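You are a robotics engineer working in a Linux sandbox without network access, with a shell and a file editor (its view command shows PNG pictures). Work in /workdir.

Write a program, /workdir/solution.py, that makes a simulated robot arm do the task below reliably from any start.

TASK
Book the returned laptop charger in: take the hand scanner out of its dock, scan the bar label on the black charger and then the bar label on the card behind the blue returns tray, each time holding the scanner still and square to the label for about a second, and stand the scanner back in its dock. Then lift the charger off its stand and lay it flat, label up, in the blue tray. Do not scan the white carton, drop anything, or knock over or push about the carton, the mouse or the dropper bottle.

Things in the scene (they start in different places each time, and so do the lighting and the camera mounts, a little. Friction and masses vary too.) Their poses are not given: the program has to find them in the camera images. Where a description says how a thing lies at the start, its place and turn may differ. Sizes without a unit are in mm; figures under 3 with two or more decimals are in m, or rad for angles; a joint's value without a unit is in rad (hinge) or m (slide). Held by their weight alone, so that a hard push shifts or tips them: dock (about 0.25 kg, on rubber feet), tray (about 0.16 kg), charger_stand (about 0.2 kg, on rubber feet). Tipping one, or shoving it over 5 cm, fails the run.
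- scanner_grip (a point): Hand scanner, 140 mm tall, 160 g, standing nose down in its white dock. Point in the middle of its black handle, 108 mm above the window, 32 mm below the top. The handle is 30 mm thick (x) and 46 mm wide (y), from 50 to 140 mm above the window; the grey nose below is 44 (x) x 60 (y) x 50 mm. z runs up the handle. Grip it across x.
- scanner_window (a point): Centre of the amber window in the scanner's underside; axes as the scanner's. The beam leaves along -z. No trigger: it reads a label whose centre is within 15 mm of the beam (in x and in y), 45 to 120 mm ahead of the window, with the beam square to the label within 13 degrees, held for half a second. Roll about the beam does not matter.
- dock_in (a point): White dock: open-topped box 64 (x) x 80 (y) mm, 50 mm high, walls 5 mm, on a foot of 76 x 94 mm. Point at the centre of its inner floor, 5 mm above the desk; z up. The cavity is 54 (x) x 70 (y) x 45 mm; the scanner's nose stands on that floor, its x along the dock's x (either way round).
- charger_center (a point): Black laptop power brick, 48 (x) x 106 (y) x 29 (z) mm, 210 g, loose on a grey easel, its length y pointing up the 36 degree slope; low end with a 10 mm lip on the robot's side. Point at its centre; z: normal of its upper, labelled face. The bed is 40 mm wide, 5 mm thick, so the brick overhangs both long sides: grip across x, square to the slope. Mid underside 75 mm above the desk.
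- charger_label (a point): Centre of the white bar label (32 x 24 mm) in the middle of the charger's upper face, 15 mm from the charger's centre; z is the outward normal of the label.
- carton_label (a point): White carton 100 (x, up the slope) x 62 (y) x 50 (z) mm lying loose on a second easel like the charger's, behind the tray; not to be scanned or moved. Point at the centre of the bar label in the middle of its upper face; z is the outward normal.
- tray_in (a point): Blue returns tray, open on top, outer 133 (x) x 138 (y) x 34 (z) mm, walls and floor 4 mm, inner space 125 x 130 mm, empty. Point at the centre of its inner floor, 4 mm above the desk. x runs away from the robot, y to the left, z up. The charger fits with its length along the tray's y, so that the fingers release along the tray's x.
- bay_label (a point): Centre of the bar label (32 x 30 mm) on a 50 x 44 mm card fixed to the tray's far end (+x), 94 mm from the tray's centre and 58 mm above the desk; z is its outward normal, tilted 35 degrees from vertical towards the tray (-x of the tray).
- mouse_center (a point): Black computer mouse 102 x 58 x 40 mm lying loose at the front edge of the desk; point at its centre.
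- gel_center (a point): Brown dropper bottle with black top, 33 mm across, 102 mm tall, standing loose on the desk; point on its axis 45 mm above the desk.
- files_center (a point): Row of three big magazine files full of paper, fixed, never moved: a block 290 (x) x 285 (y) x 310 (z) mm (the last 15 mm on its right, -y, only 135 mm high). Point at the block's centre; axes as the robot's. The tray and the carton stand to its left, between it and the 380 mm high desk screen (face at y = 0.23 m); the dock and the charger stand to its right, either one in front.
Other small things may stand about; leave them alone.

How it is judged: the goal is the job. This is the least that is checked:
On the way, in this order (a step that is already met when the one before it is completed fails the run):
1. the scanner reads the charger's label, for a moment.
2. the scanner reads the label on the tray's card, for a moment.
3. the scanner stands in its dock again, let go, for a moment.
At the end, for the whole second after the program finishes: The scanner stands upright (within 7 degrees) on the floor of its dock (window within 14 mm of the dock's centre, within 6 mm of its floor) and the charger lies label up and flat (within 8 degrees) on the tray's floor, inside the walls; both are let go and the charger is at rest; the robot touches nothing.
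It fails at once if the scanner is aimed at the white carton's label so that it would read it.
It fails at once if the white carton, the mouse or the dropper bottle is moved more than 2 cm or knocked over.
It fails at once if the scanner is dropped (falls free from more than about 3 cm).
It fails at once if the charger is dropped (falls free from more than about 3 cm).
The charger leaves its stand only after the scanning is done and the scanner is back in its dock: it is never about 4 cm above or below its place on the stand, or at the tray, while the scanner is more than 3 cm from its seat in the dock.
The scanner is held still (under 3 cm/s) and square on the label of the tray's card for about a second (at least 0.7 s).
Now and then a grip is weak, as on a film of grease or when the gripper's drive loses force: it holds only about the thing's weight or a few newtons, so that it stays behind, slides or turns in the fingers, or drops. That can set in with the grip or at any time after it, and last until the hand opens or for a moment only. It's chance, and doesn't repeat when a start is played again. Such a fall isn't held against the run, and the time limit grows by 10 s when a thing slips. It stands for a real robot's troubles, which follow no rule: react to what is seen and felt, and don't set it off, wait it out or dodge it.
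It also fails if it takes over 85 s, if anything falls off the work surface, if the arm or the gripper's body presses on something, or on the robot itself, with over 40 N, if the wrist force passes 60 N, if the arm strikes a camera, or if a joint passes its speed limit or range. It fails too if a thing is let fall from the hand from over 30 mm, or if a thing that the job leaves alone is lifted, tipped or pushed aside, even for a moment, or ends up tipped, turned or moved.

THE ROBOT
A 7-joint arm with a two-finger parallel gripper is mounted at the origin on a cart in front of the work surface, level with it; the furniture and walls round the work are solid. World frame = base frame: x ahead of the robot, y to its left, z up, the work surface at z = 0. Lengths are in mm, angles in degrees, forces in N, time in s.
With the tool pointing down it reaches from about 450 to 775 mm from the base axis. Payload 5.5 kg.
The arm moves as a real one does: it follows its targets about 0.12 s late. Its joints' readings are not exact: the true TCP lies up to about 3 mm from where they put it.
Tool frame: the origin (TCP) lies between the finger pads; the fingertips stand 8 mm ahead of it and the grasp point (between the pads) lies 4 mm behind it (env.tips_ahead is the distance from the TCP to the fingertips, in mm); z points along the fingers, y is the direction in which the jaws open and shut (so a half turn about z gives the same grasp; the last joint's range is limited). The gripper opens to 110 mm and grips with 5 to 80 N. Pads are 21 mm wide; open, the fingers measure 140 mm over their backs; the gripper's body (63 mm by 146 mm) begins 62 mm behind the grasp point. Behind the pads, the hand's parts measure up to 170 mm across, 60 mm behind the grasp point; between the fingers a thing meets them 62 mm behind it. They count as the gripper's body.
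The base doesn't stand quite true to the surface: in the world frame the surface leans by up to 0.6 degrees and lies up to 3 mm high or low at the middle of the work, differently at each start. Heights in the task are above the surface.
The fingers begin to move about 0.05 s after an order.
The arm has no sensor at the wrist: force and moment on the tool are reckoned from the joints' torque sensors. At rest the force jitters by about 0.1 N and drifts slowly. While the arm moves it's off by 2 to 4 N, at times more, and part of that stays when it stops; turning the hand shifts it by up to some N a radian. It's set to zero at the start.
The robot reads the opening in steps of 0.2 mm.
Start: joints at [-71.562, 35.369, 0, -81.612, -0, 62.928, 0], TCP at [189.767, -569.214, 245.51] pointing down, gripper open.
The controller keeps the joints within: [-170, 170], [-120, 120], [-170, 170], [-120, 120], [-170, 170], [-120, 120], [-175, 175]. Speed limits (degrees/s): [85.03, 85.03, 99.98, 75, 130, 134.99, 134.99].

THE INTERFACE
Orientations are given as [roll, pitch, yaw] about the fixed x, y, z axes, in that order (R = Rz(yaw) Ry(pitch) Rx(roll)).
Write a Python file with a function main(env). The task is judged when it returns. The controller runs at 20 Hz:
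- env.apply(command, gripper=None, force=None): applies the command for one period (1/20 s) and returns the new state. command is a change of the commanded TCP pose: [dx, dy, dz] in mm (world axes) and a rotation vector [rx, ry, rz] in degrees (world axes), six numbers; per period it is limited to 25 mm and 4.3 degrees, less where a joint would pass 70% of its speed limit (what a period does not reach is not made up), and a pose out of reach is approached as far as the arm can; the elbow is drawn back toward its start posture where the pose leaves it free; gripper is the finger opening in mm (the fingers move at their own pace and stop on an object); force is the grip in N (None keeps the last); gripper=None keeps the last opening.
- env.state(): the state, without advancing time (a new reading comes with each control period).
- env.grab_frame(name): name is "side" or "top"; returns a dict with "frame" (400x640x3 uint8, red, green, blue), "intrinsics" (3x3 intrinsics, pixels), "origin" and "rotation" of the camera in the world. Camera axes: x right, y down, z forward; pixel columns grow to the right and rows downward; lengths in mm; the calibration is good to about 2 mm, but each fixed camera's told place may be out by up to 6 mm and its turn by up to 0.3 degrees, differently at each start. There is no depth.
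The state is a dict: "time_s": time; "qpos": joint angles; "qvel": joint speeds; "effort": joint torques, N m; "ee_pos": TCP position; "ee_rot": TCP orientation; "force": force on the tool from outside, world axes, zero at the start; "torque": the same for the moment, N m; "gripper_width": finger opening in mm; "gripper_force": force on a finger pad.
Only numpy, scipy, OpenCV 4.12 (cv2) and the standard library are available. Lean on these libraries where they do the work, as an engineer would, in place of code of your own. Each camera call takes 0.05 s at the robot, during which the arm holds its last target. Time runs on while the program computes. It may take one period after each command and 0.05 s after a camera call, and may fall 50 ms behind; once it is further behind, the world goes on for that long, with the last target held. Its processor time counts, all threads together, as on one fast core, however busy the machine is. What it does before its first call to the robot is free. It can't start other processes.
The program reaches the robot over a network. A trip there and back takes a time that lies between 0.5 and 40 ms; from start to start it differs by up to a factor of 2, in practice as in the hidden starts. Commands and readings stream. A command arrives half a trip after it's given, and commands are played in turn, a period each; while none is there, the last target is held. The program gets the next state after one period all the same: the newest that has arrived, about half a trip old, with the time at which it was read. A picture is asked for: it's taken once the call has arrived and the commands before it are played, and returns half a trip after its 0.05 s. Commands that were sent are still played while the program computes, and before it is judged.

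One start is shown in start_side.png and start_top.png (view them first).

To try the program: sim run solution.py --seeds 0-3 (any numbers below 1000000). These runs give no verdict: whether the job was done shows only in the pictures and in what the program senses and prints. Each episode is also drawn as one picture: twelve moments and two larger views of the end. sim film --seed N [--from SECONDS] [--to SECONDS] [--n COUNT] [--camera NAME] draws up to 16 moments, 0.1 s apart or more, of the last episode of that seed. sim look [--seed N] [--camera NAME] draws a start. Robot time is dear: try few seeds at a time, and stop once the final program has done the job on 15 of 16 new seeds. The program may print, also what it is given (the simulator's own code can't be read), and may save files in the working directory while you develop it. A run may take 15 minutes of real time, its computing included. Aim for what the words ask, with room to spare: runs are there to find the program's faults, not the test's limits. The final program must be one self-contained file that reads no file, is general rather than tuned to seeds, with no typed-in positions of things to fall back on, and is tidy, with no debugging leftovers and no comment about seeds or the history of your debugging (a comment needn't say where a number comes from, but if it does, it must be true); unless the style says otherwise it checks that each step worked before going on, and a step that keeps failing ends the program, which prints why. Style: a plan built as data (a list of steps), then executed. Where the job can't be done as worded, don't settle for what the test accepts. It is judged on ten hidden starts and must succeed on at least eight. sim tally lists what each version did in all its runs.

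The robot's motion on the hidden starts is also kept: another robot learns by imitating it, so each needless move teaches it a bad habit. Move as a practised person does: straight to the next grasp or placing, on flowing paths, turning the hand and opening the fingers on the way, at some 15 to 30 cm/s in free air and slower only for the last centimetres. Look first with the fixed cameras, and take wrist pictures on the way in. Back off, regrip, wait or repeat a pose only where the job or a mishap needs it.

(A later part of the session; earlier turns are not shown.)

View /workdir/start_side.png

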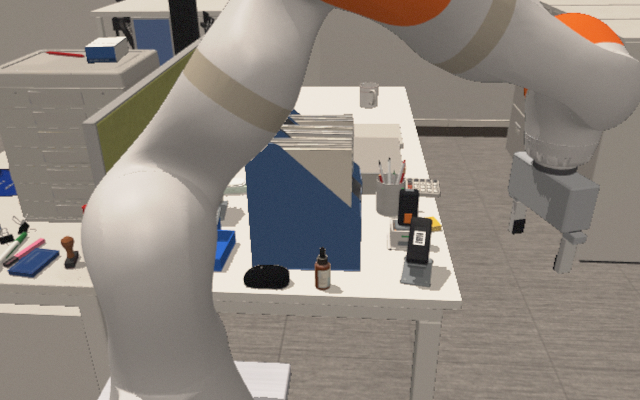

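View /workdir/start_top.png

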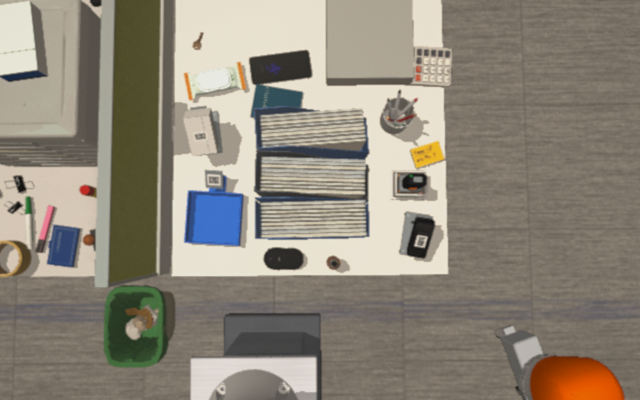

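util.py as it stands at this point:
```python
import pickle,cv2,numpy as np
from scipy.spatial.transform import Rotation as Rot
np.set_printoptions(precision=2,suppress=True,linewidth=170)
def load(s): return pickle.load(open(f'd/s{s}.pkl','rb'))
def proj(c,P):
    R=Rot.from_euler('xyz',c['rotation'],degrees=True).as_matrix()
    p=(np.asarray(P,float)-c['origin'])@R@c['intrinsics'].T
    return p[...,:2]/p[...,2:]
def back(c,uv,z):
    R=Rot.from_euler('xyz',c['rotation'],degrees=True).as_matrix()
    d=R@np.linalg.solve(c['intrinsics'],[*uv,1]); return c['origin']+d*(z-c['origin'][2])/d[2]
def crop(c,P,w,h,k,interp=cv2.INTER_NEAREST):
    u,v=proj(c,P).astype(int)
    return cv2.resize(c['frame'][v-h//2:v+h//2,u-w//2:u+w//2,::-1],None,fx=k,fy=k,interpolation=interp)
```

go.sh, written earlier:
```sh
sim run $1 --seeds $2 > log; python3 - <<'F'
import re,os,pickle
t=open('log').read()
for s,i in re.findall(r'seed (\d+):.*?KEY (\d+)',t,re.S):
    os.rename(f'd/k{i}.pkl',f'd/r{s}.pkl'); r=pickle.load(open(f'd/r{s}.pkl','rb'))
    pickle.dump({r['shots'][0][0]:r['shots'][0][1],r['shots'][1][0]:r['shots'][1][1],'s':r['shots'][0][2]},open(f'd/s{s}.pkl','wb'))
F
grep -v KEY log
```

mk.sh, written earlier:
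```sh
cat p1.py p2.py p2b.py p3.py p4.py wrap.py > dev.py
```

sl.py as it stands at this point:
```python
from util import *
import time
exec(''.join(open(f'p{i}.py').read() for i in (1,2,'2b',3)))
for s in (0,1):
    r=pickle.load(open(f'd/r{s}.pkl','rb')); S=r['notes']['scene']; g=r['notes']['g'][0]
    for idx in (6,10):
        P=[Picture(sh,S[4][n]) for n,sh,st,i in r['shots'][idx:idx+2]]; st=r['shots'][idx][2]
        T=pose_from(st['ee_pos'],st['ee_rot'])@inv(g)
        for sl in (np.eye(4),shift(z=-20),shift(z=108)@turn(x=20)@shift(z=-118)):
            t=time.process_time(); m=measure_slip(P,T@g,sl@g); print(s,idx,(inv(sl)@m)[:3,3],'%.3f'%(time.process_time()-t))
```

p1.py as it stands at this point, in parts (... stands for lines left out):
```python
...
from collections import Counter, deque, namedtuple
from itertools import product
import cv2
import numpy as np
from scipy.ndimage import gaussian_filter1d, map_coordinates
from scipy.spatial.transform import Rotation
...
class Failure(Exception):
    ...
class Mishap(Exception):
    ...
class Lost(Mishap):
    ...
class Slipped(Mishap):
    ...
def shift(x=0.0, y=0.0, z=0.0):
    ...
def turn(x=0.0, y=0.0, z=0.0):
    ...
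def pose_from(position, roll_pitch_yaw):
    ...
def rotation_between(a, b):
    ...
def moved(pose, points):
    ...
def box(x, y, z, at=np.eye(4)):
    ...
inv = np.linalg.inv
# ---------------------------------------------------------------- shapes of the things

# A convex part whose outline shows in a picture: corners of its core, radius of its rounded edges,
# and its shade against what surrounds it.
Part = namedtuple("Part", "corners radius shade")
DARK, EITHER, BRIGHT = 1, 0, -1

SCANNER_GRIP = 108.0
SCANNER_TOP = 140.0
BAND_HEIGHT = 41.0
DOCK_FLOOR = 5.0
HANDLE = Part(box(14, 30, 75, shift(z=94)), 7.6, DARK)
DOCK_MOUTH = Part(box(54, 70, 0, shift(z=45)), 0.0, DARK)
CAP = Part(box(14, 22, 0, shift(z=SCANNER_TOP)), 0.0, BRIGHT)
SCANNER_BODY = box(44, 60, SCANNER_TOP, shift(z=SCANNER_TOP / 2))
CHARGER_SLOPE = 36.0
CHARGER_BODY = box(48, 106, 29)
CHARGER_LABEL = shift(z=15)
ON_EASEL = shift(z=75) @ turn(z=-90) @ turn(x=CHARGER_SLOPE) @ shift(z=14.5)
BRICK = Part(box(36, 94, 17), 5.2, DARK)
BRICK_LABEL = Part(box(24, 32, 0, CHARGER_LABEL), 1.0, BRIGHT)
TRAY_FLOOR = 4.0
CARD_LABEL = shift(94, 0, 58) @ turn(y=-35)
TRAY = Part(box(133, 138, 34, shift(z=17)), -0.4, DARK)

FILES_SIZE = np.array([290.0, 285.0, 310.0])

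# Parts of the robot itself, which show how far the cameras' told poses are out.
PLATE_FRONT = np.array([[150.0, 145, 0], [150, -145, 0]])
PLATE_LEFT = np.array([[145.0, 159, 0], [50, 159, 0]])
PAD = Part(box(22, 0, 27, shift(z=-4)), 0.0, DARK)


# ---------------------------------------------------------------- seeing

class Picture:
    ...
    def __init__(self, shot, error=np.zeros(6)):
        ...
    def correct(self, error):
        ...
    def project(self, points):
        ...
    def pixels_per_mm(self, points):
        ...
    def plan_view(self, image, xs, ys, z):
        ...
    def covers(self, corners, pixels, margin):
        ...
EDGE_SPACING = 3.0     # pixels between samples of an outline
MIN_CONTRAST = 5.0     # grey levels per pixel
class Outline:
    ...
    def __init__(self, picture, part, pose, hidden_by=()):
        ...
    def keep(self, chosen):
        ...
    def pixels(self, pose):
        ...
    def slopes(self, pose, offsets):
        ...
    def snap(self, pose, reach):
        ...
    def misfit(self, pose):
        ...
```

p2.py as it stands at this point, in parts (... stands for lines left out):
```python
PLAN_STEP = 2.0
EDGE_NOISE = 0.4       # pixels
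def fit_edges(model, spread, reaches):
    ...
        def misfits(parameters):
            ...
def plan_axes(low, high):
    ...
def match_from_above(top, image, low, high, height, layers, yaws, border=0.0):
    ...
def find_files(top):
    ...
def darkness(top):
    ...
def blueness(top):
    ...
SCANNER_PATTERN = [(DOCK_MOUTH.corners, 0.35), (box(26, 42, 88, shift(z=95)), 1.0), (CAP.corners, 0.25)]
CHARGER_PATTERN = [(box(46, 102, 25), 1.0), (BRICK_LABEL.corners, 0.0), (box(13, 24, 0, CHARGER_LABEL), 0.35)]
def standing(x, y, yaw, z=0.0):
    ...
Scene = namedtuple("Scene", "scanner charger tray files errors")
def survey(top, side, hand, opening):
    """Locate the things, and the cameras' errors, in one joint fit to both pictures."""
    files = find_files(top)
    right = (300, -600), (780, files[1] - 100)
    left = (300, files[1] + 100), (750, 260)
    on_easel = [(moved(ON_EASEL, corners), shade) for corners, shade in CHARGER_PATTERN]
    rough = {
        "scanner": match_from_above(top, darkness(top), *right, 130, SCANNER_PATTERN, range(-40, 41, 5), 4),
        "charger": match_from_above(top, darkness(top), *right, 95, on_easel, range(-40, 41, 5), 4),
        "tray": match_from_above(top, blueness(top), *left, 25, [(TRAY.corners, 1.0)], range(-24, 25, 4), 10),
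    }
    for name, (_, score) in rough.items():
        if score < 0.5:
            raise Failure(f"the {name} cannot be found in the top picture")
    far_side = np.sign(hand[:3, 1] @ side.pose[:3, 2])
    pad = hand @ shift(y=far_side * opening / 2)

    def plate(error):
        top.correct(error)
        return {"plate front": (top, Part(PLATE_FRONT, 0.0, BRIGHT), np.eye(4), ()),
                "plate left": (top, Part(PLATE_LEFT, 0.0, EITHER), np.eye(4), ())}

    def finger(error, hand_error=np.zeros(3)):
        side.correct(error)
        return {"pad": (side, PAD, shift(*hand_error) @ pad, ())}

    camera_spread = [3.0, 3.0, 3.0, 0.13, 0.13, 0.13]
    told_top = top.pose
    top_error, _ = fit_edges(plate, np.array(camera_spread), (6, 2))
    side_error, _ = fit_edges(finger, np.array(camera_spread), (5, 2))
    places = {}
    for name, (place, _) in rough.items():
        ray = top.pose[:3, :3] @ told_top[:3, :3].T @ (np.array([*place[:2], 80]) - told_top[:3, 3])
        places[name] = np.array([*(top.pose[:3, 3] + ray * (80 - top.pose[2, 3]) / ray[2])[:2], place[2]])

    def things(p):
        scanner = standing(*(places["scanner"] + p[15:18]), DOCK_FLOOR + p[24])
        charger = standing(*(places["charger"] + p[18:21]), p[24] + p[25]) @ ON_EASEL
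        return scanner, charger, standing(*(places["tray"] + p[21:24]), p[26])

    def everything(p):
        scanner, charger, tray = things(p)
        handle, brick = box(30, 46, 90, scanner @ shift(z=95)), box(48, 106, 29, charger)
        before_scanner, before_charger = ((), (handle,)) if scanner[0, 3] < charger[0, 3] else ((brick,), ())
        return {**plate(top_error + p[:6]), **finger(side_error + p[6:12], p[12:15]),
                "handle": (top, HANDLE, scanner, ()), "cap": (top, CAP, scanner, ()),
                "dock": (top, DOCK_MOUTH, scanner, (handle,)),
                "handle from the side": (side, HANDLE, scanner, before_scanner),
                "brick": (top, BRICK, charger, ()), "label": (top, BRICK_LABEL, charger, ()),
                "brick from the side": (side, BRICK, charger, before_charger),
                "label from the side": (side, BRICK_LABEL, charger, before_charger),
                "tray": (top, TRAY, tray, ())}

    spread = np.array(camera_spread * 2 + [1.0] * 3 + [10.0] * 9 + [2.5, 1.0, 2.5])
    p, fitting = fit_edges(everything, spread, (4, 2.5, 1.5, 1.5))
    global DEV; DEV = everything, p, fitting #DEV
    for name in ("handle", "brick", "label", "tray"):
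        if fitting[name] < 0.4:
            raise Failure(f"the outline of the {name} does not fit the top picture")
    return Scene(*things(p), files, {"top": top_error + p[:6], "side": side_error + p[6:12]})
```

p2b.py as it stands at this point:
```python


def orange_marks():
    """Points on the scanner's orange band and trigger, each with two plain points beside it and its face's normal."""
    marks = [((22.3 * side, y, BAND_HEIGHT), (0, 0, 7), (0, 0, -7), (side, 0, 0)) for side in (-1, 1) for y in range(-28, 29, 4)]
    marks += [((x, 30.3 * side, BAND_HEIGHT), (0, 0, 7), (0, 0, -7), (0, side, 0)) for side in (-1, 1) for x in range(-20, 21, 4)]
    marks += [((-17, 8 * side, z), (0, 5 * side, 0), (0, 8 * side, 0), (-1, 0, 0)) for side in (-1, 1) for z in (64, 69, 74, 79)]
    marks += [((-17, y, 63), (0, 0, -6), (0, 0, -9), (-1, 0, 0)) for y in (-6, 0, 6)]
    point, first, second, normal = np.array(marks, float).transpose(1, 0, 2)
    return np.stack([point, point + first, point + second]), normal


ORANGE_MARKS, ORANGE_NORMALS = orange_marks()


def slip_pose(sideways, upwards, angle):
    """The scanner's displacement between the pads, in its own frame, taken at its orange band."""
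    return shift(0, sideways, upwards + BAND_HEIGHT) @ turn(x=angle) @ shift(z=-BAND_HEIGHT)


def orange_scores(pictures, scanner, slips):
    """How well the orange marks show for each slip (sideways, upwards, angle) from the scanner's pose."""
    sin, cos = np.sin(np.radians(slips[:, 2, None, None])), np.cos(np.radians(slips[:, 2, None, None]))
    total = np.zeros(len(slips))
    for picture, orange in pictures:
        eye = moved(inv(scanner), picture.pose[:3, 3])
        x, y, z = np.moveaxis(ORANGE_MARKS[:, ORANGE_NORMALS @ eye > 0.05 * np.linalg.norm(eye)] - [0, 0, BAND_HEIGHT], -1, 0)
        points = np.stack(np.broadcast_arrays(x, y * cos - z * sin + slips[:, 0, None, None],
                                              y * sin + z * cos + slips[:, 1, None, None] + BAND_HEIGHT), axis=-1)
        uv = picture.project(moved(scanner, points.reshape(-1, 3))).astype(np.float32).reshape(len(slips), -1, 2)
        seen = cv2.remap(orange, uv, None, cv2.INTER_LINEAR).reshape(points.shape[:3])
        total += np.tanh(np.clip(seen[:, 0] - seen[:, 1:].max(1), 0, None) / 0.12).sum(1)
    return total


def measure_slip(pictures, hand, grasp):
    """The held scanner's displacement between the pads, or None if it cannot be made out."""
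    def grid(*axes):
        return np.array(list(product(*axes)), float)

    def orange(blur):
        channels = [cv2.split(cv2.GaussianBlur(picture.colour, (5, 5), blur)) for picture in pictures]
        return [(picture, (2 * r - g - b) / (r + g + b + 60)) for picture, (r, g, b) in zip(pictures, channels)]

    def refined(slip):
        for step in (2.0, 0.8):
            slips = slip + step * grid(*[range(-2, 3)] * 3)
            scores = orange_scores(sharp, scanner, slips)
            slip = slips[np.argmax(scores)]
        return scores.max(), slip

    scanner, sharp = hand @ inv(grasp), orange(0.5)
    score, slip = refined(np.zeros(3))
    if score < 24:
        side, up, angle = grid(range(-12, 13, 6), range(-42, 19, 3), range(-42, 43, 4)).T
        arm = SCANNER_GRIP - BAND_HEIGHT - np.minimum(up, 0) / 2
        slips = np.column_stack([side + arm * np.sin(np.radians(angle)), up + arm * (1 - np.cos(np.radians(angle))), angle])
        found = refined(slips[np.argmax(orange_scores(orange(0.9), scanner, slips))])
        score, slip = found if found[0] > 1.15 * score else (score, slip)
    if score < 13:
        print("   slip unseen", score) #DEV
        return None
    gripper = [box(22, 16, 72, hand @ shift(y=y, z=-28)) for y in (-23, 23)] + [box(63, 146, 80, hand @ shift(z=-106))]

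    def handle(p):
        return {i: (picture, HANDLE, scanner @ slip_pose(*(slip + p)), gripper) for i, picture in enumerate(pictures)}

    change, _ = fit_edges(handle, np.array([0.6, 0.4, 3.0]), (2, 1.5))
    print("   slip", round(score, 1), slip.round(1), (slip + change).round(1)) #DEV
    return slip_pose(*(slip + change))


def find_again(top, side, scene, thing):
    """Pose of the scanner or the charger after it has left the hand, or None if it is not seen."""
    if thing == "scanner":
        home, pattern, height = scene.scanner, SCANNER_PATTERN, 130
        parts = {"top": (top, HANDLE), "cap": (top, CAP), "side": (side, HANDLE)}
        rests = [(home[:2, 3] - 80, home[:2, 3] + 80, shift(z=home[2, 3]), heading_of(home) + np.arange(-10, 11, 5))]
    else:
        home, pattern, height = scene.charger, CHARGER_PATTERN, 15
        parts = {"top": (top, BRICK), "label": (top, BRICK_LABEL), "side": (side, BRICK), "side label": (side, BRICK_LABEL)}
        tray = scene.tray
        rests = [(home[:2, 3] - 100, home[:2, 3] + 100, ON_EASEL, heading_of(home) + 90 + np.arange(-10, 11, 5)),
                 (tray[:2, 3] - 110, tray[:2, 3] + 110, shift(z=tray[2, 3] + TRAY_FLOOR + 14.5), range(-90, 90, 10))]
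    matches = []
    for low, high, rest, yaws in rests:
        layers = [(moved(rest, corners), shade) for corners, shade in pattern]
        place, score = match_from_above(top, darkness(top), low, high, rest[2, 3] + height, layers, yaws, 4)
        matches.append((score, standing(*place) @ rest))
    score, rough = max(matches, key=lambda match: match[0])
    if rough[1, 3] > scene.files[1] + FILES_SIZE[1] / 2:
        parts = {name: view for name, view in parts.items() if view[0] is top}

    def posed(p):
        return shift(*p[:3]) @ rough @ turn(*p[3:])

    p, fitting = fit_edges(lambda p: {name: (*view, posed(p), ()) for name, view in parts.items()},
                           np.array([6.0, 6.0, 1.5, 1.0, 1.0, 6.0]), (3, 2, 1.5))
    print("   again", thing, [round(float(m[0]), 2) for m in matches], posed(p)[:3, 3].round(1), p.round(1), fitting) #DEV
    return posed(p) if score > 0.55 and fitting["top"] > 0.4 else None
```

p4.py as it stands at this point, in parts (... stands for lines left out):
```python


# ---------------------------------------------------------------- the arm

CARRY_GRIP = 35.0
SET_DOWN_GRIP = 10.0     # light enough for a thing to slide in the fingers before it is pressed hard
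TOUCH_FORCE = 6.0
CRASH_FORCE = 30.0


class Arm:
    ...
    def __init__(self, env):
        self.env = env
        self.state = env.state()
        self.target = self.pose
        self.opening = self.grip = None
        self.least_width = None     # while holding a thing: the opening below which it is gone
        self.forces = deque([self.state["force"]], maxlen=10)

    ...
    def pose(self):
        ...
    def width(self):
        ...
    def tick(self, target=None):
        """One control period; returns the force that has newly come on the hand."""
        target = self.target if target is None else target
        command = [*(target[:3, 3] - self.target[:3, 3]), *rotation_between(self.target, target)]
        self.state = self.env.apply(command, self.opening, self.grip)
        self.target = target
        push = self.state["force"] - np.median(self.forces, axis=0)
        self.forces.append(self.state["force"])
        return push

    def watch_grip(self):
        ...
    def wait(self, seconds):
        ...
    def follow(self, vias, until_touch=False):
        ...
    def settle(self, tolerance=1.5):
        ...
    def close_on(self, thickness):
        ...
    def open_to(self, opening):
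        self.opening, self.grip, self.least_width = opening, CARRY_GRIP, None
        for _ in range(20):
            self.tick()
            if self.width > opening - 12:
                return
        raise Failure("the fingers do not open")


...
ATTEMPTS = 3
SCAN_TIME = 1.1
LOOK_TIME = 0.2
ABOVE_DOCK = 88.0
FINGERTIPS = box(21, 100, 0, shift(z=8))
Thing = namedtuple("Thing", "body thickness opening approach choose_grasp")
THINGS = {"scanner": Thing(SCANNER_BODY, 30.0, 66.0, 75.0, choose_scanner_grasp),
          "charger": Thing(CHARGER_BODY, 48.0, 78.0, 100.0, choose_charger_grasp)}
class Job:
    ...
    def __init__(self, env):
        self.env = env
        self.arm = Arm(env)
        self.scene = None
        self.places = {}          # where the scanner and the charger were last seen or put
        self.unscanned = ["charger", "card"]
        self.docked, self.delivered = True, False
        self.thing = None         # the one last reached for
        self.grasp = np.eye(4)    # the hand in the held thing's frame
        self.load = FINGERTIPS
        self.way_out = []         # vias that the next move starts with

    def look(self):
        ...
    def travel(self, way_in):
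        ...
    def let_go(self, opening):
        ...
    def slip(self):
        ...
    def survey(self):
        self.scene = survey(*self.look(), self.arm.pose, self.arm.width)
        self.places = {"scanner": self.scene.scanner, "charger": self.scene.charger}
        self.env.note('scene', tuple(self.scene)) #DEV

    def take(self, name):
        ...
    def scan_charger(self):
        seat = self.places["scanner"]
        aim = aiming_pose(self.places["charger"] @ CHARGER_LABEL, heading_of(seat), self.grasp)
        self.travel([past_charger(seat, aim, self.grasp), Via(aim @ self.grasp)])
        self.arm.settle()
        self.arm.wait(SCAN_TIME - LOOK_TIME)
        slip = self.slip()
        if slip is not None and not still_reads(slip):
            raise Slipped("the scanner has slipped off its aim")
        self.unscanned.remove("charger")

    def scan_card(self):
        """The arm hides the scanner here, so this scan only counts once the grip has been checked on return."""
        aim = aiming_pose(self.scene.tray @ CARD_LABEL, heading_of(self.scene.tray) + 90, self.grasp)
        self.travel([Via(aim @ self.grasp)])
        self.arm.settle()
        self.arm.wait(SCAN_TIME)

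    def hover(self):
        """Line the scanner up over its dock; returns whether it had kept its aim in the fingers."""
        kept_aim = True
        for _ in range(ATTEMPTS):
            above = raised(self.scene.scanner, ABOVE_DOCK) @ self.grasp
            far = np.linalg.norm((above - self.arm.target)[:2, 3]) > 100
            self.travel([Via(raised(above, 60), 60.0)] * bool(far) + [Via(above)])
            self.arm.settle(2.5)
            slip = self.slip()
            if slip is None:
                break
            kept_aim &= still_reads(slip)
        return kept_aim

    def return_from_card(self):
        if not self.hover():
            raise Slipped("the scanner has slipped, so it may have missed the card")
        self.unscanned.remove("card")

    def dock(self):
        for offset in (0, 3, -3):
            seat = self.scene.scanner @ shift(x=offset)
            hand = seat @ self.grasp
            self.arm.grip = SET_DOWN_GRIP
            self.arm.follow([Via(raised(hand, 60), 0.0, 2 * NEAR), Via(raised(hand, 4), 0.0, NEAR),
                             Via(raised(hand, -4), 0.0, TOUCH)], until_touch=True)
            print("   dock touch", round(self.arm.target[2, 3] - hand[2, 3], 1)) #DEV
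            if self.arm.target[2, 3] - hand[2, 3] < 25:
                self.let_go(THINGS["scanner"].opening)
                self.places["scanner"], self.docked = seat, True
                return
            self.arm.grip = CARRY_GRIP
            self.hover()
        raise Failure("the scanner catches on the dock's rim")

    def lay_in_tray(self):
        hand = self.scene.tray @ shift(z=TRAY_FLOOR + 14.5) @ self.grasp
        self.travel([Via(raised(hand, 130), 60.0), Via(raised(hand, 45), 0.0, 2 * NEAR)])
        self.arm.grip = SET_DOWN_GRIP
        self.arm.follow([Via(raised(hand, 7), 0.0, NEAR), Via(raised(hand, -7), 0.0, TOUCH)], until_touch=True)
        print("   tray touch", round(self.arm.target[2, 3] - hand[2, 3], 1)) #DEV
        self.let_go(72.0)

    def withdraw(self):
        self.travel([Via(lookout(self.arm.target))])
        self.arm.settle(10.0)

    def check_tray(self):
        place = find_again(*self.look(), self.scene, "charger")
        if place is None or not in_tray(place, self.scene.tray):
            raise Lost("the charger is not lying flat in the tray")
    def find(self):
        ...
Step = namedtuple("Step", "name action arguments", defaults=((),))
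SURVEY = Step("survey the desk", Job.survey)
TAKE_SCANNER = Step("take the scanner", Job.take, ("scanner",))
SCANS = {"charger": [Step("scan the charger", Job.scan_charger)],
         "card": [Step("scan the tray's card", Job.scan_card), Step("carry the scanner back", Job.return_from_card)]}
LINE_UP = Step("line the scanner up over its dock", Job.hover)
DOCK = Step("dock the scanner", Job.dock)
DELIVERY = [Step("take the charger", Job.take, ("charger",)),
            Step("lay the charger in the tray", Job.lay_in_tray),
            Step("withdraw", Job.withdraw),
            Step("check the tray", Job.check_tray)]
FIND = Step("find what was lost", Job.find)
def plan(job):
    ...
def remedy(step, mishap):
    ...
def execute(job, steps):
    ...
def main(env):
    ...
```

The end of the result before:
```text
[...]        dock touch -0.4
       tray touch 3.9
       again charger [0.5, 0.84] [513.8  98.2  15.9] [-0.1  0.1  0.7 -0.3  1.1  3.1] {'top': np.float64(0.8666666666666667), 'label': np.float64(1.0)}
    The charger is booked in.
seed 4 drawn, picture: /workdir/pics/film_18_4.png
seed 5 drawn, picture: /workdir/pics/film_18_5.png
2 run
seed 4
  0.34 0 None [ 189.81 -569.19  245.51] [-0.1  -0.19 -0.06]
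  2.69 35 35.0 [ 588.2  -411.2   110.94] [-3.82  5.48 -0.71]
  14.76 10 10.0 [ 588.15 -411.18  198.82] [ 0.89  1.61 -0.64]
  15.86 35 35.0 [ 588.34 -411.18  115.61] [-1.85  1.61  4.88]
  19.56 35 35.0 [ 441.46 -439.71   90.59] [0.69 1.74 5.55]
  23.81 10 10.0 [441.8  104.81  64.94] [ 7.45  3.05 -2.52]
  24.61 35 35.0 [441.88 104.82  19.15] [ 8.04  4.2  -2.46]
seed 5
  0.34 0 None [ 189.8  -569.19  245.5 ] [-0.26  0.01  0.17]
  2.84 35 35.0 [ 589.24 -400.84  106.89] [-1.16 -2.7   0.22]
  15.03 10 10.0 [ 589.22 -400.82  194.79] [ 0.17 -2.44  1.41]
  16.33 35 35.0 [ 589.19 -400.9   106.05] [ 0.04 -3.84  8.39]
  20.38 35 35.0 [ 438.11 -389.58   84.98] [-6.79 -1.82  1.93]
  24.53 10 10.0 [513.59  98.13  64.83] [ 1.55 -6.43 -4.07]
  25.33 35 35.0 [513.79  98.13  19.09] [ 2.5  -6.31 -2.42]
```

```bash
cd /workdir; cat > redock.py <<'E'
from util import *
import sys
exec(''.join(open(f'p{i}.py').read() for i in (1,2,'2b',3)))
L=[]
for f in sys.argv[1:]:
    r=pickle.load(open(f,'rb')); S=Scene(*r['notes']['scene']); row=[];out=[]
    for idx in (0,-2):
        top,side=[Picture(sh,S.errors[n]) for n,sh,st,i in r['shots'][idx:][:2]]
        def m(p):
            a=S.scanner@standing(*p[:3]); b=S.scanner@standing(*p[3:])
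            return {'h':(top,HANDLE,a,()),'c':(top,CAP,a,()),'d':(top,DOCK_MOUTH,b,(box(30,46,90,a@shift(z=95)),))}
        out.append(fit_edges(m,np.ones(6)*5,(2,1.5,1.5))[0])
        X,Y=np.meshgrid(np.arange(50,-50,-.33),np.arange(55,-75,-.33),indexing='ij')
        uv=top.project(moved(S.scanner,np.dstack([X,Y,X*0+45]))).astype('f4')
        im=cv2.remap(top.colour[...,::-1].astype('u1'),uv[...,0],uv[...,1],cv2.INTER_CUBIC)
        cv2.rectangle(im,(60,69),(272,233),(0,0,255)); row.append(im)
    print(f,out[0],out[1]-out[0]); L.append(np.vstack(row))
cv2.imwrite('t.png',np.hstack(L[:5]))
E
python3 redock.py d/r[0-5].pkl old/a4.pkl 2>&1 | tail -8;  python3 redock.py d/r[2-5].pkl old/a4.pkl >/dev/null; python3 - <<'E'
from util import *
for s,a,b in ((4,2.5,3.4),(4,15.3,16.1)):
  r=pickle.load(open(f'd/r{s}.pkl','rb')); p=r['shots'][0][2]['ee_pos'].copy()
  for c,g,f,s in r['log']:
    p+=c[:3]; t=s['time_s']
    if a<t<b: print('%.2f'%t,s['ee_pos'],s['force'],s['torque'],round(s['gripper_width'],1),round(s['gripper_force'],1))
E
```

View /workdir/t.png

```text
d/r0.pkl [ 0.17 -0.16  3.21  0.09 -0.02  0.25] [ 1.05 -0.03 -0.16  1.05  0.04  0.23]
d/r1.pkl [-0.81  0.45 -1.3   1.82 -1.14 -1.95] [ 0.04  0.05  0.65  0.02 -0.05 -0.07]
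d/r2.pkl [ 0.18 -0.7  -1.73 -0.12  0.85  0.01] [-0.25  0.1  -0.27 -0.19  0.03  0.17]
d/r3.pkl [-1.32  0.64  0.33  1.21 -0.69  0.21] [ 2.63 -1.57  0.05  1.47  0.03  1.28]
d/r4.pkl [-0.34 -0.14 -0.25  0.49 -0.37  0.5 ] [ 1.66 -0.1   0.28  0.66  0.1   0.01]
d/r5.pkl [-0.46 -0.03 -0.46 -0.38 -1.15 -1.74] [ 1.    0.04  1.06  4.52  0.13 -0.24]
old/a4.pkl [-0.34 -0.14 -0.25  0.49 -0.37  0.5 ] [ 1.44 -0.37 -0.09  0.56 -0.06 -0.07]
2.54 [ 588.11 -411.1   111.4 ] [ 0.14  2.86 -1.03] [-0.22  0.15  0.11] 66.1 0.0
2.59 [ 588.16 -411.14  111.07] [ 0.13  2.87 -0.28] [-0.18  0.11  0.11] 59.0 0.0
2.64 [ 588.19 -411.16  110.97] [-0.01  2.85 -0.08] [-0.21  0.12  0.1 ] 43.1 0.0
2.69 [ 588.2  -411.2   110.94] [-3.82  5.48 -0.71] [-0.08  0.56  0.3 ] 30.0 34.7
2.74 [ 588.18 -411.18  110.86] [-0.75  3.22 -0.46] [-0.17  0.25  0.15] 30.0 34.7
2.79 [ 588.18 -411.18  110.89] [-0.34  3.38 -1.12] [-0.21  0.22  0.14] 30.0 34.7
2.84 [ 588.15 -411.14  111.24] [ 0.1   3.11 -3.15] [-0.34  0.19  0.11] 30.0 34.7
2.89 [ 588.11 -411.12  112.58] [ 0.05  2.94 -3.59] [-0.36  0.2   0.12] 30.0 34.7
2.94 [ 588.06 -411.08  115.52] [ 0.34  2.9  -5.93] [-0.45  0.23  0.1 ] 30.0 34.7
2.99 [ 588.05 -411.06  120.49] [ 0.76  1.1  -5.53] [-0.71  0.13  0.04] 30.0 34.7
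3.04 [ 588.07 -411.09  127.37] [-0.91  0.99 -4.04] [-0.68  0.33  0.06] 30.0 34.7
3.09 [ 588.14 -411.13  135.49] [-0.42  1.26 -3.04] [-0.6   0.24  0.05] 30.0 34.7
3.14 [ 588.19 -411.19  144.17] [-0.04  2.51 -2.32] [-0.38  0.21  0.1 ] 30.0 34.7
3.19 [ 588.18 -411.21  153.1 ] [ 1.81  1.19 -3.88] [-0.61  0.01  0.02] 30.0 34.7
3.24 [ 587.81 -411.16  162.59] [ 1.66  1.69 -5.35] [-0.59  0.16  0.02] 30.0 34.7
3.29 [ 586.43 -411.01  173.16] [ 2.01  2.1  -2.98] [-0.48  0.06  0.03] 30.0 34.7
3.34 [ 583.65 -411.01  184.27] [ 2.66  0.89 -1.9 ] [-0.61  0.   -0.01] 30.0 34.7
3.39 [ 579.6  -411.01  194.55] [ 3.27  1.64 -1.89] [-0.49 -0.14  0.  ] 30.0 34.7
15.31 [ 588.19 -411.19  153.57] [ 0.81  2.   -2.69] [-0.48  0.11  0.07] 30.0 10.0
15.36 [ 588.19 -411.19  149.18] [ 0.04  1.8  -0.79] [-0.47  0.13  0.07] 30.0 10.0
15.41 [ 588.19 -411.2   144.81] [-0.54  2.29 -0.76] [-0.39  0.23  0.11] 30.0 10.0
15.46 [ 588.19 -411.19  140.43] [ 0.01  2.43 -1.54] [-0.4   0.14  0.1 ] 30.0 10.0
15.51 [ 588.19 -411.2   136.05] [ 0.88  1.32 -2.92] [-0.58  0.08  0.05] 30.0 10.0
15.56 [ 588.19 -411.2   131.68] [ 0.92  1.16 -1.83] [-0.58  0.03  0.04] 30.0 10.0
15.61 [ 588.19 -411.2   127.31] [ 0.48  2.29 -1.18] [-0.4   0.08  0.08] 30.0 10.0
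15.66 [ 588.18 -411.2   123.01] [ 0.55  1.43 -1.97] [-0.54  0.08  0.05] 30.0 10.0
15.71 [ 588.14 -411.16  119.22] [-0.16  1.63 -2.48] [-0.53  0.19  0.07] 30.0 10.0
15.76 [ 588.29 -411.11  116.85] [ 0.24  1.91 21.78] [ 1.37 -0.05  0.15] 30.0 10.0
15.81 [ 588.4  -411.19  115.58] [-2.71  1.3  20.86] [1.31 0.39 0.29] 30.0 10.0
15.86 [ 588.34 -411.18  115.61] [-1.85  1.61  4.88] [-0.01  0.52  0.19] 29.8 35.0
15.91 [ 588.28 -411.17  115.99] [0.11 1.84 0.53] [-0.33  0.1   0.06] 36.8 0.0
15.96 [ 588.29 -411.14  116.46] [-0.07  2.18  0.44] [-0.29  0.16  0.08] 52.3 0.0
16.01 [ 588.3  -411.13  116.7 ] [-0.04  1.98  0.09] [-0.32  0.15  0.09] 61.2 0.0
16.06 [ 588.3  -411.12  116.81] [-0.09  1.86 -0.18] [-0.34  0.16  0.07] 64.4 0.0
```

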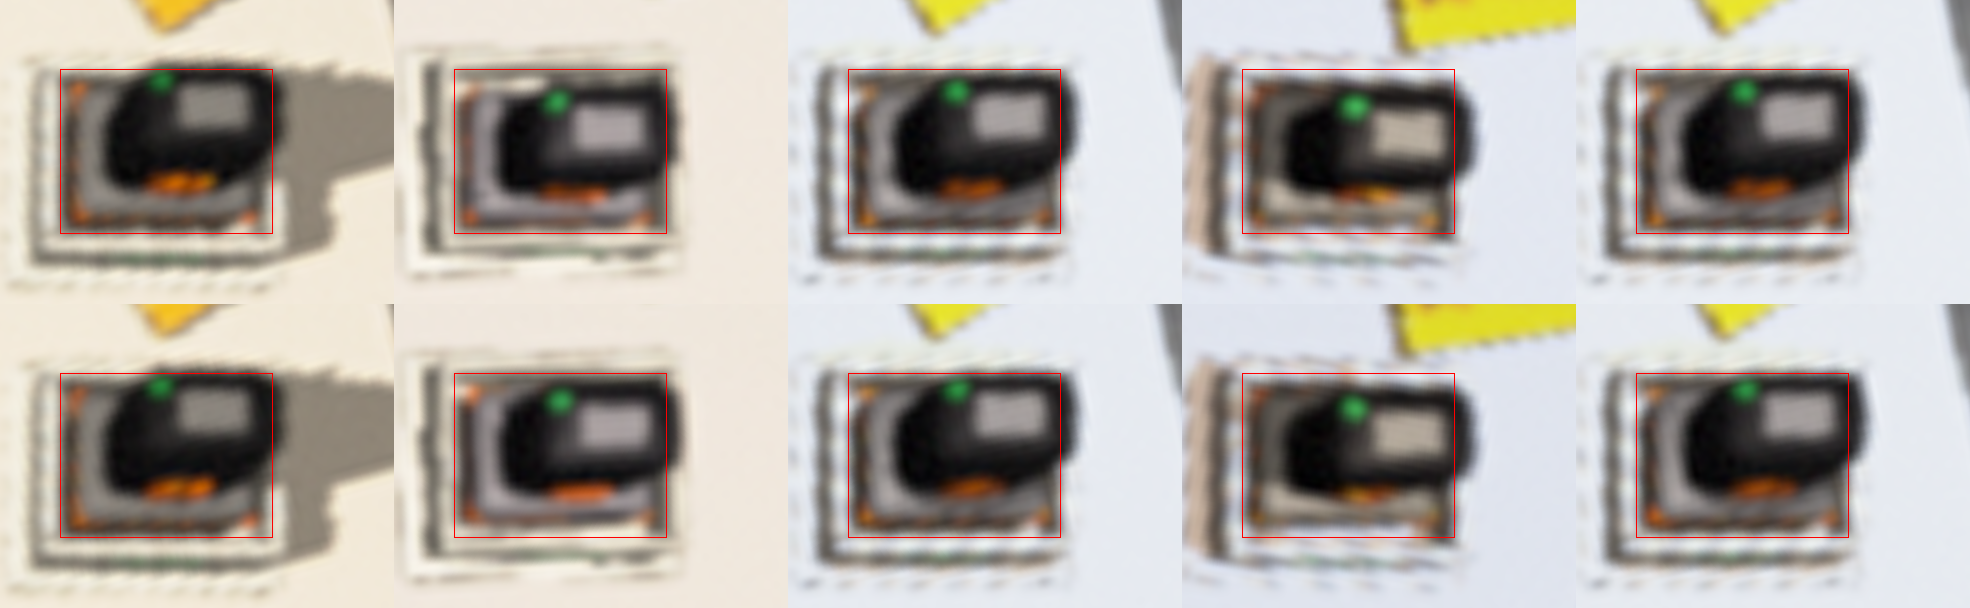

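```bash
cd /workdir; python3 - <<'E'
s=open('p1.py').read(); s=s.replace("[[150.0, 145, 0], [150, -145, 0]]","[[149.2, 145, 0], [149.2, -145, 0]]").replace("SCANNER_GRIP = 108.0","SCANNER_GRIP = 106.0"); open('p1.py','w').write(s)
s=open('p2.py').read()
s=s.replace('standing(*(places["tray"] + p[21:24]), p[26])','standing(*(places["tray"] + p[21:24]))').replace("[2.5, 1.0, 2.5]","[2.5, 1.0]"); open('p2.py','w').write(s)
s=open('p2b.py').read()
a=s.index('def slip_pose'); b=s.index('    if score < 13')
s=s[:a]+'''def slip_poses(slips):
    """Displacements of the scanner between the pads, in its own frame, from rows (sideways, upwards, angle) at its band."""
    sideways, upwards, angle = np.atleast_2d(slips).T
    poses = np.tile(np.eye(4), (len(angle), 1, 1))
    poses[:, :3, :3] = Rotation.from_euler("x", angle[:, None], degrees=True).as_matrix()
    poses[:, 1, 3], poses[:, 2, 3] = sideways, upwards + BAND_HEIGHT
    return poses @ shift(z=-BAND_HEIGHT)


def orange_scores(views, scanner, slips):
    """How many of the orange marks show in the views (picture, orangeness) for each slip from the scanner's pose."""
    total = np.zeros(len(slips))
    poses = scanner @ slip_poses(slips)
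    for picture, orange in views:
        eye = moved(inv(scanner), picture.pose[:3, 3])
        marks = ORANGE_MARKS[:, ORANGE_NORMALS @ eye > 0.05 * np.linalg.norm(eye)].reshape(-1, 3)
        cameras = np.float32(picture.intrinsics @ inv(picture.pose)[:3] @ poses)
        u, v, depth = (cameras[:, row, :3] @ np.float32(marks.T) + cameras[:, row, 3:] for row in range(3))
        mark, first, second = np.split(cv2.remap(orange, u / depth, v / depth, cv2.INTER_LINEAR), 3, axis=1)
        total += np.tanh(np.clip(mark - np.maximum(first, second), 0, None) / 0.12).sum(1)
    return total


def measure_slip(pictures, hand, grasp):
    """The held scanner's displacement between the pads, or None if it cannot be made out."""
    def grid(*axes):
        return np.stack(np.meshgrid(*axes), -1).reshape(-1, 3).astype(float)

    def orange(picture):
        red, green, blue = cv2.split(cv2.GaussianBlur(picture.colour, (3, 3), 0.6))
        return (2 * red - green - blue) / (red + green + blue + 60)

    def refined(slip):
        for step in (2.0, 0.8):
            slips = slip + step * grid(*[range(-2, 3)] * 3)
            scores = orange_scores(views, scanner, slips)
            slip = slips[np.argmax(scores)]
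        return scores.max(), slip

    scanner, views = hand @ inv(grasp), [(picture, orange(picture)) for picture in pictures]
    side, up, angle = grid(range(-12, 13, 6), range(-42, 19, 3), range(-44, 45, 4)).T
    arm = SCANNER_GRIP - BAND_HEIGHT - np.minimum(up, 0) / 2
    slips = np.column_stack([side + arm * np.sin(np.radians(angle)), up + arm * (1 - np.cos(np.radians(angle))), angle])
    starts = [np.zeros(3), *slips[np.argsort(orange_scores(views, scanner, slips))[-3:]]]
    score, slip = max(map(refined, starts), key=lambda found: found[0])
'''+s[b:]
s=s.replace("slip_pose(*(slip + p))","slip_poses(slip + p)[0]").replace("slip_pose(*(slip + change))","slip_poses(slip + change)[0]")
open('p2b.py','w').write(s)
s=open('p4.py').read()
s=s.replace("CARRY_GRIP = 35.0","CARRY_GRIP = 55.0")
s=s.replace("self.opening = self.grip = None","self.opening = None\n        self.grip = self.grip_sent = CARRY_GRIP")
s=s.replace("        self.state = self.env.apply(command, self.opening, self.grip)","        self.grip_sent = max(self.grip, 0.75 * self.grip_sent)     # eased off, never dropped at once\n        self.state = self.env.apply(command, self.opening, self.grip_sent)")
s=s.replace("self.opening, self.grip, self.least_width = opening, CARRY_GRIP, None","self.opening, self.least_width = opening, None")
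a=s.index('    def hover'); b=s.index('    def withdraw')
s=s[:a]+'''    def hover(self):
        """Line the scanner up over its dock; returns how far it had slipped in the fingers."""
        before = self.grasp
        for _ in range(ATTEMPTS):
            above = raised(self.seat, ABOVE_DOCK) @ self.grasp
            from_afar = np.linalg.norm((above - self.arm.target)[:2, 3]) > 100
            self.travel([Via(raised(above, 60), 60.0), Via(above)] if from_afar else [Via(above)])
            self.arm.settle(2.5)
            if self.slip() is None:
                break
        return before @ inv(self.grasp)

    def return_from_card(self):
        if not still_reads(self.hover()):
            raise Slipped("the scanner has slipped, so it may have missed the card")
        self.unscanned.remove("card")

    def dock(self):
        for next_try in (4, -8, 4, None):
            hand = self.seat @ self.grasp
            self.arm.grip = SET_DOWN_GRIP
            self.arm.follow([Via(raised(hand, 52), 0.0, 2 * NEAR), Via(raised(hand, 40), 0.0, 0.6 * NEAR),
                             Via(raised(hand, 4), 0.0, NEAR), Via(raised(hand, -5), 0.0, TOUCH)], until_touch=True)
            print("   dock touch", round(self.arm.target[2, 3] - hand[2, 3], 1)) #DEV
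            if 3 < self.arm.target[2, 3] - hand[2, 3] < 25: self.arm.wait(.1); self.look() #DEV
            if self.arm.target[2, 3] - hand[2, 3] < 25:
                self.let_go(THINGS["scanner"].opening)
                self.places["scanner"], self.docked = self.seat, True
                return
            if next_try is None:
                raise Failure("the scanner keeps catching on the dock's rim")
            # An end of the rim swings the nose towards itself; a long side does not, so both ways are tried.
            self.arm.grip = CARRY_GRIP
            swing = self.hover()[1, 3]
            self.seat = self.seat @ (shift(y=-5 * np.sign(swing)) if abs(swing) > 4 else shift(x=next_try))
            self.arm.follow([Via(raised(self.seat, ABOVE_DOCK) @ self.grasp)])

    def lay_in_tray(self):
        hand = self.scene.tray @ shift(z=TRAY_FLOOR + 14.5) @ self.grasp
        self.travel([Via(raised(hand, 130), 60.0), Via(raised(hand, 45), 0.0, 2 * NEAR)])
        self.arm.grip = SET_DOWN_GRIP
        self.arm.follow([Via(raised(hand, 7), 0.0, NEAR), Via(raised(hand, -8), 0.0, TOUCH)], until_touch=True)
        print("   tray touch", round(self.arm.target[2, 3] - hand[2, 3], 1)) #DEV
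        self.let_go(72.0)

'''+s[b:]
s=s.replace('''"charger": self.scene.charger}
''','''"charger": self.scene.charger}
        self.seat = self.scene.scanner
''').replace("        self.unscanned = [","        self.seat = None          # the scanner's pose in its dock\n        self.unscanned = [")
s=s.replace('''        seat = self.places["scanner"]
''','').replace("heading_of(seat)","heading_of(self.seat)").replace("past_charger(seat,","past_charger(self.seat,")
open('p4.py','w').write(s)
E
cat > sl.py <<'E'
from util import *
import time
exec(''.join(open(f'p{i}.py').read() for i in (1,2,'2b',3)))
for f in ('old/a3.pkl','old/a4.pkl','old/a5.pkl'):
    r=pickle.load(open(f,'rb')); S=r['notes']['scene']; g=r['notes']['scanner']
    for idx in (2,4):
        P=[Picture(sh,S[4][n]) for n,sh,st,i in r['shots'][idx:idx+2]]; st=r['shots'][idx][2]
        t=time.process_time(); m=measure_slip(P,pose_from(st['ee_pos'],st['ee_rot']),g); print(f,idx,'%.3f'%(time.process_time()-t))
E
OMP_NUM_THREADS=1 python3 sl.py && sh mk.sh && sh go.sh dev.py 6-11 | grep -v '^    [0-9]'
```

```text
   slip 38.7 [ 1.6  2.8 -0.4] [1.5 2.2 0.4]
old/a3.pkl 2 0.057
   slip 29.2 [5.7 2.4 2.4] [5.3 2.1 4.2]
old/a3.pkl 4 0.052
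   slip 26.7 [0.8 0.8 0. ] [0.6 0.4 0.4]
old/a4.pkl 2 0.041
   slip 30.3 [ 5.  -0.6  5.6] [ 4.4 -0.9  4. ]
old/a4.pkl 4 0.050
   slip 34.5 [ 1.5 -0.6  0.8] [ 1.5 -1.2  0.5]
old/a5.pkl 2 0.044
   slip 44.3 [15.  -0.3 14.4] [15.  -0.5 11.9]
old/a5.pkl 4 0.043
seed 6: ran (28.27 s, 0.25 s of it while the program computed)
  peaks (forces smoothed over 0.04 s; joint_speed as a share of its limit): {'wrist_N': 19.3, 'joint_speed': 0.58}
  printed:
       slip 21.7 [ 2.1 -1.2  4. ] [ 1.9 -1.3  0.5]
       slip 27.4 [ 2.5 -0.6  0. ] [ 1.6 -0.8  1.6]
       dock touch 6.2
       tray touch 1.7
       again charger [0.49, 0.83] [474.1 105.2  19.2] [ 1.4 -0.9  0.7 -0.5 -1.4  4.4] {'top': np.float64(0.4516129032258065), 'label': np.float64(1.0)}
    The charger is booked in.
seed 7: ran (25.88 s, 0.23 s of it while the program computed)
  peaks (forces smoothed over 0.04 s; joint_speed as a share of its limit): {'wrist_N': 16.95, 'joint_speed': 0.5}
  printed:
       slip 23.4 [2.  2.  2.8] [1.9 1.8 1.1]
       slip 29.1 [1.3 0.2 1.6] [ 1.  -0.3  0.5]
       dock touch -0.2
       tray touch 2.7
       again charger [0.57, 0.82] [484.   92.1  19.1] [ 1.5 -0.1  0.6 -0.7 -0.5 -5.2] {'top': np.float64(0.5625), 'label': np.float64(1.0)}
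    The charger is booked in.
seed 8: ran (27.65 s, 0.28 s of it while the program computed)
  peaks (forces smoothed over 0.04 s; joint_speed as a share of its limit): {'wrist_N': 18.38, 'joint_speed': 0.58}
  printed:
       slip 29.9 [ 0.  -0.8  2.8] [-0.1 -0.8  0.2]
       slip 27.5 [-1.  -2.  -0.8] [-0.8 -2.4 -0.9]
       dock touch -0.3
       tray touch -0.9
       again charger [0.45, 0.83] [439.2 111.5  19.2] [ 1.2 -0.   0.7  0.  -1.5 -1.1] {'top': np.float64(0.65625), 'label': np.float64(1.0)}
    The charger is booked in.
seed 9: ran (25.78 s, 0.37 s of it while the program computed)
  peaks (forces smoothed over 0.04 s; joint_speed as a share of its limit): {'wrist_N': 16.18, 'joint_speed': 0.54}
  printed:
       slip 25.5 [-1.3  0.2 -0.8] [-0.7 -0.3  0. ]
       slip 33.6 [0.  1.2 2. ] [0.2 0.6 1.8]
       dock touch -0.3
       tray touch -2.2
       again charger [0.5, 0.86] [447.1  95.9  18.9] [ 0.9 -0.2  0.4 -0.7 -0.8 -3.9] {'top': np.float64(0.4838709677419355), 'label': np.float64(1.0)}
    The charger is booked in.
seed 10: ran (28.6 s, 0.23 s of it while the program computed)
  peaks (forces smoothed over 0.04 s; joint_speed as a share of its limit): {'wrist_N': 18.4, 'joint_speed': 0.58}
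  printed:
       slip 28.8 [ 1.2 -3.8  2.4] [ 1.6 -4.1  1.8]
       slip 34.4 [ 0.  -5.2  1.2] [ 0.3 -5.7  1.1]
       slip 33.1 [0. 0. 0.] [ 0.2 -0.5  0.5]
       dock touch -2.5
       tray touch 1.6
       again charger [0.46, 0.85] [488.7 105.6  19.1] [-0.5 -1.5  0.6 -0.3  1.  -4. ] {'top': np.float64(0.5806451612903225), 'label': np.float64(1.0)}
    The charger is booked in.
seed 11: ran (29.32 s, 0.37 s of it while the program computed)
  peaks (forces smoothed over 0.04 s; joint_speed as a share of its limit): {'wrist_N': 17.54, 'joint_speed': 0.66}
  printed:
       slip 29.5 [0.5 2.4 1.6] [0.5 2.  0.8]
       slip 29.4 [-0.3 -1.   0. ] [-0.2 -1.3 -0.1]
       dock touch -0.3
       tray touch -3.3
       again charger [0.45, 0.86] [456.9 113.9  18.7] [ 1.4  0.9  0.2 -0.1 -0.1  3.2] {'top': np.float64(0.125), 'label': np.float64(1.0)}
    Could not check the tray: the charger is not lying flat in the tray.
       again charger [0.46, 0.86] [456.6 114.   18.7] [ 1.2 -1.   0.2 -0.   0.   0.1] {'top': np.float64(0.09375), 'label': np.float64(1.0)}
       again charger [0.45, 0.86] [456.7 114.2  18.6] [ 1.2 -0.8  0.1  0.2 -0.   2.3] {'top': np.float64(0.03125), 'label': np.float64(1.0)}
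    Giving up: could not find what was lost: the charger has fallen where it cannot be picked up.
seed 6 drawn, picture: /workdir/pics/film_24_6.png
seed 7 drawn, picture: /workdir/pics/film_24_7.png
seed 8 drawn, picture: /workdir/pics/film_24_8.png
seed 9 drawn, picture: /workdir/pics/film_24_9.png
seed 10 drawn, picture: /workdir/pics/film_24_10.png
seed 11 drawn, picture: /workdir/pics/film_24_11.png
6 run
```

```bash
cd /workdir; python3 - <<'E'
from util import *
exec(''.join(open(f'p{i}.py').read() for i in (1,2,'2b',3)))
r=pickle.load(open('d/r6.pkl','rb')); S=Scene(*r['notes']['scene']); g=r['notes']['scanner']; L=[]
for idx in (1,7,9):
    n,sh,st,i=r['shots'][idx]; p=Picture(sh,S.errors[n]); print(n,st['time_s'],st['ee_pos'],(S.scanner@g)[:3,3])
    Z,Y=np.meshgrid(np.arange(170,-10,-.2),np.arange(55,-55,-.2),indexing='ij')
    uv=p.project(moved(S.scanner,np.dstack([Z*0-17,Y,Z]))).astype('f4')
    im=cv2.remap(sh['frame'][...,::-1].copy(),uv[...,0],uv[...,1],cv2.INTER_CUBIC); im=(255*(im/255)**.7).astype('u1')
    for z in range(0,170,10): cv2.line(im,(0,(170-z)*5),(140,(170-z)*5),(0,0,255)); cv2.putText(im,str(z),(3,(170-z)*5),0,.5,(0,0,255))
    L.append(im)
cv2.imwrite('t.png',np.hstack(L))
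for c,g,f,s in r['log']:
    t=s['time_s']
    if 14.9<t<17: print('%.2f'%t,s['ee_pos'],s['force'],s['torque'],round(s['gripper_width'],1),round(s['gripper_force'],1))
E
sim tally | tail -3; python3 redock.py d/r{6,7,8,9,10,11}.pkl; true
```

```text
side 0.1083 [ 189.77 -569.21  245.52] [ 592.72 -404.85  109.58]
side 16.1417 [ 592.71 -404.84  115.63] [ 592.72 -404.85  109.58]
side 26.9083 [349.95 106.14 319.04] [ 592.72 -404.85  109.58]
14.93 [ 592.76 -404.9   195.74] [ 1.15 -0.49  2.87] [-0.94 -0.51  0.  ] 30.2 22.9
14.97 [ 592.8  -404.93  192.8 ] [ 1.16 -0.37  3.58] [-0.94 -0.53  0.  ] 30.2 17.1
15.03 [ 592.81 -404.94  187.84] [ 0.46 -1.13  2.44] [-1.02 -0.32 -0.11] 30.2 12.9
15.07 [ 592.84 -404.96  181.27] [ 2.46 -1.14  1.51] [-0.94 -0.47 -0.08] 30.0 10.2
15.12 [ 592.78 -404.91  174.24] [-0.21  1.45 -0.48] [-0.78 -0.43  0.1 ] 30.0 10.0
15.18 [ 592.7  -404.86  168.22] [ 0.91 -1.23 -0.61] [-1.14 -0.44 -0.1 ] 30.0 10.0
15.22 [ 592.64 -404.79  163.64] [ 1.41 -1.12  0.23] [-1.18 -0.54 -0.09] 30.0 10.0
15.28 [ 592.64 -404.8   160.16] [ 0.15 -0.91  0.31] [-1.08 -0.26 -0.11] 30.0 10.0
15.32 [ 592.66 -404.82  157.19] [ 1.39 -1.08  0.5 ] [-1.08 -0.48 -0.06] 30.0 10.0
15.38 [ 592.68 -404.83  154.41] [ 2.   -0.09  1.84] [-0.94 -0.73  0.1 ] 30.0 10.0
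15.43 [ 592.7  -404.84  151.61] [1.86 0.11 1.6 ] [-0.87 -0.61  0.11] 30.0 10.0
15.47 [ 592.73 -404.88  148.4 ] [ 0.92 -0.33  1.18] [-0.91 -0.35  0.01] 30.0 10.0
15.53 [ 592.75 -404.88  144.59] [ 0.5  -0.85  1.54] [-1.04 -0.34 -0.09] 30.0 10.0
15.57 [ 592.74 -404.88  140.38] [-0.   -0.63  1.09] [-1.01 -0.25 -0.09] 30.0 10.0
15.62 [ 592.73 -404.87  136.  ] [ 0.86 -0.27  1.44] [-0.93 -0.47  0.03] 30.0 10.0
15.68 [ 592.72 -404.86  131.57] [ 0.84 -0.08  1.24] [-0.89 -0.4   0.05] 30.0 10.0
15.72 [ 592.71 -404.86  127.12] [1.11 1.34 0.49] [-0.62 -0.39  0.25] 30.0 10.0
15.78 [ 592.71 -404.86  122.71] [ 1.52  0.46 -0.51] [-0.78 -0.32  0.13] 30.0 10.0
15.82 [ 592.68 -404.82  118.7 ] [ 2.4  -0.79 -0.83] [-1.02 -0.59  0.03] 30.0 10.0
15.88 [ 592.73 -404.83  115.82] [ 3.72 -4.33 22.64] [ 0.24 -1.03 -0.18] 30.0 10.0
15.93 [ 593.02 -405.    114.58] [ 2.34 -3.27 21.63] [ 0.48 -0.55 -0.16] 30.0 10.0
15.97 [ 592.96 -404.94  114.51] [ 1.49 -2.29  5.58] [-0.79 -0.33 -0.11] 30.0 10.0
16.02 [ 592.77 -404.88  114.91] [ 1.11 -1.14 -0.08] [-1.08 -0.33 -0.11] 30.0 10.0
16.19 [ 592.71 -404.84  115.7 ] [ 0.62 -1.16  0.42] [-1.05 -0.28 -0.12] 30.0 10.0
16.24 [ 592.72 -404.82  115.77] [ 0.32 -1.09  1.99] [-0.94 -0.3  -0.11] 36.8 0.0
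16.29 [ 592.73 -404.83  115.81] [ 0.63 -1.1   1.88] [-0.95 -0.29 -0.13] 52.5 0.0
16.34 [ 592.73 -404.82  115.81] [ 0.54 -1.33  1.9 ] [-0.95 -0.29 -0.11] 61.2 0.0
16.39 [ 592.73 -404.82  115.83] [ 0.5  -1.25  1.54] [-0.96 -0.28 -0.12] 64.4 0.0
16.44 [ 592.7  -404.8   116.21] [ 0.79 -1.15  1.45] [-0.99 -0.41 -0.11] 71.1 0.0
16.49 [ 592.66 -404.76  117.58] [ 1.36 -1.1  -0.15] [-0.96 -0.37 -0.07] 75.5 0.0
16.54 [ 592.62 -404.73  120.51] [ 0.57 -0.27 -0.91] [-0.78 -0.18  0.01] 77.2 0.0
16.59 [ 592.6  -404.71  125.45] [ 1.24  0.51 -1.57] [-0.62 -0.21  0.13] 77.7 0.0
16.64 [ 592.64 -404.73  132.29] [ 1.75 -1.17  0.22] [-0.95 -0.44 -0.05] 77.9 0.0
16.69 [ 592.69 -404.78  140.37] [ 1.54 -1.91  0.01] [-1.   -0.28 -0.16] 77.9 0.0
16.74 [ 592.7  -404.83  149.09] [ 1.75 -2.81  0.01] [-1.14 -0.3  -0.27] 77.9 0.0
16.79 [ 592.38 -404.85  158.43] [ 0.99 -1.6   0.48] [-0.98 -0.15 -0.2 ] 77.9 0.0
16.84 [ 591.42 -404.97  168.09] [ 0.73 -2.    1.56] [-0.9  -0.01 -0.23] 77.9 0.0
16.89 [ 589.64 -405.12  176.67] [ 2.73 -0.56  2.52] [-0.64 -0.35  0.04] 77.9 0.0
16.94 [ 587.27 -405.27  182.95] [1.16 0.09 3.9 ] [-0.58 -0.31  0.07] 77.9 0.0
16.99 [ 584.54 -405.34  186.9 ] [ 0.77 -0.91  2.5 ] [-0.7  -0.12 -0.09] 77.9 0.0
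version 4, dev.py: 6 runs, on seeds 2-5; peak wrist force 26 N, highest fall 5 mm, largest shift of a thing to be left alone 0 mm
version 5, dev.py: 6 runs, on seeds 6-11; peak wrist force 19 N, highest fall 0 mm, largest shift of a thing to be left alone 0 mm
The program as it stands hasn't run.
d/r6.pkl [-0.03  0.26 -1.34  0.   -0.53  0.01] [ 0.82 -0.43  1.42  0.82 -0.04  0.42]
d/r7.pkl [ 0.61  0.13 -0.41 -0.78 -0.41  0.34] [-1.56  0.14 -2.6   2.22 -0.16 -1.65]
d/r8.pkl [-0.1  -0.66  0.31  0.21  0.33  0.08] [ 0.19  0.01  0.23  0.04  0.19 -0.05]
d/r9.pkl [ 0.57 -0.29 -0.41 -0.64 -0.18  0.08] [-0.46  0.12 -0.02 -0.13 -0.01 -0.25]
d/r10.pkl [ 2.1  -0.56 -2.22 -0.75 -0.35 -0.14] [-1.74  0.72 -0.84 -0.09 -0.05 -0.36]
d/r11.pkl [-0.36 -0.57 -0.18  0.67  0.27  0.99] [-0.3   0.08 -0.72 -0.17 -0.01  0.01]
```

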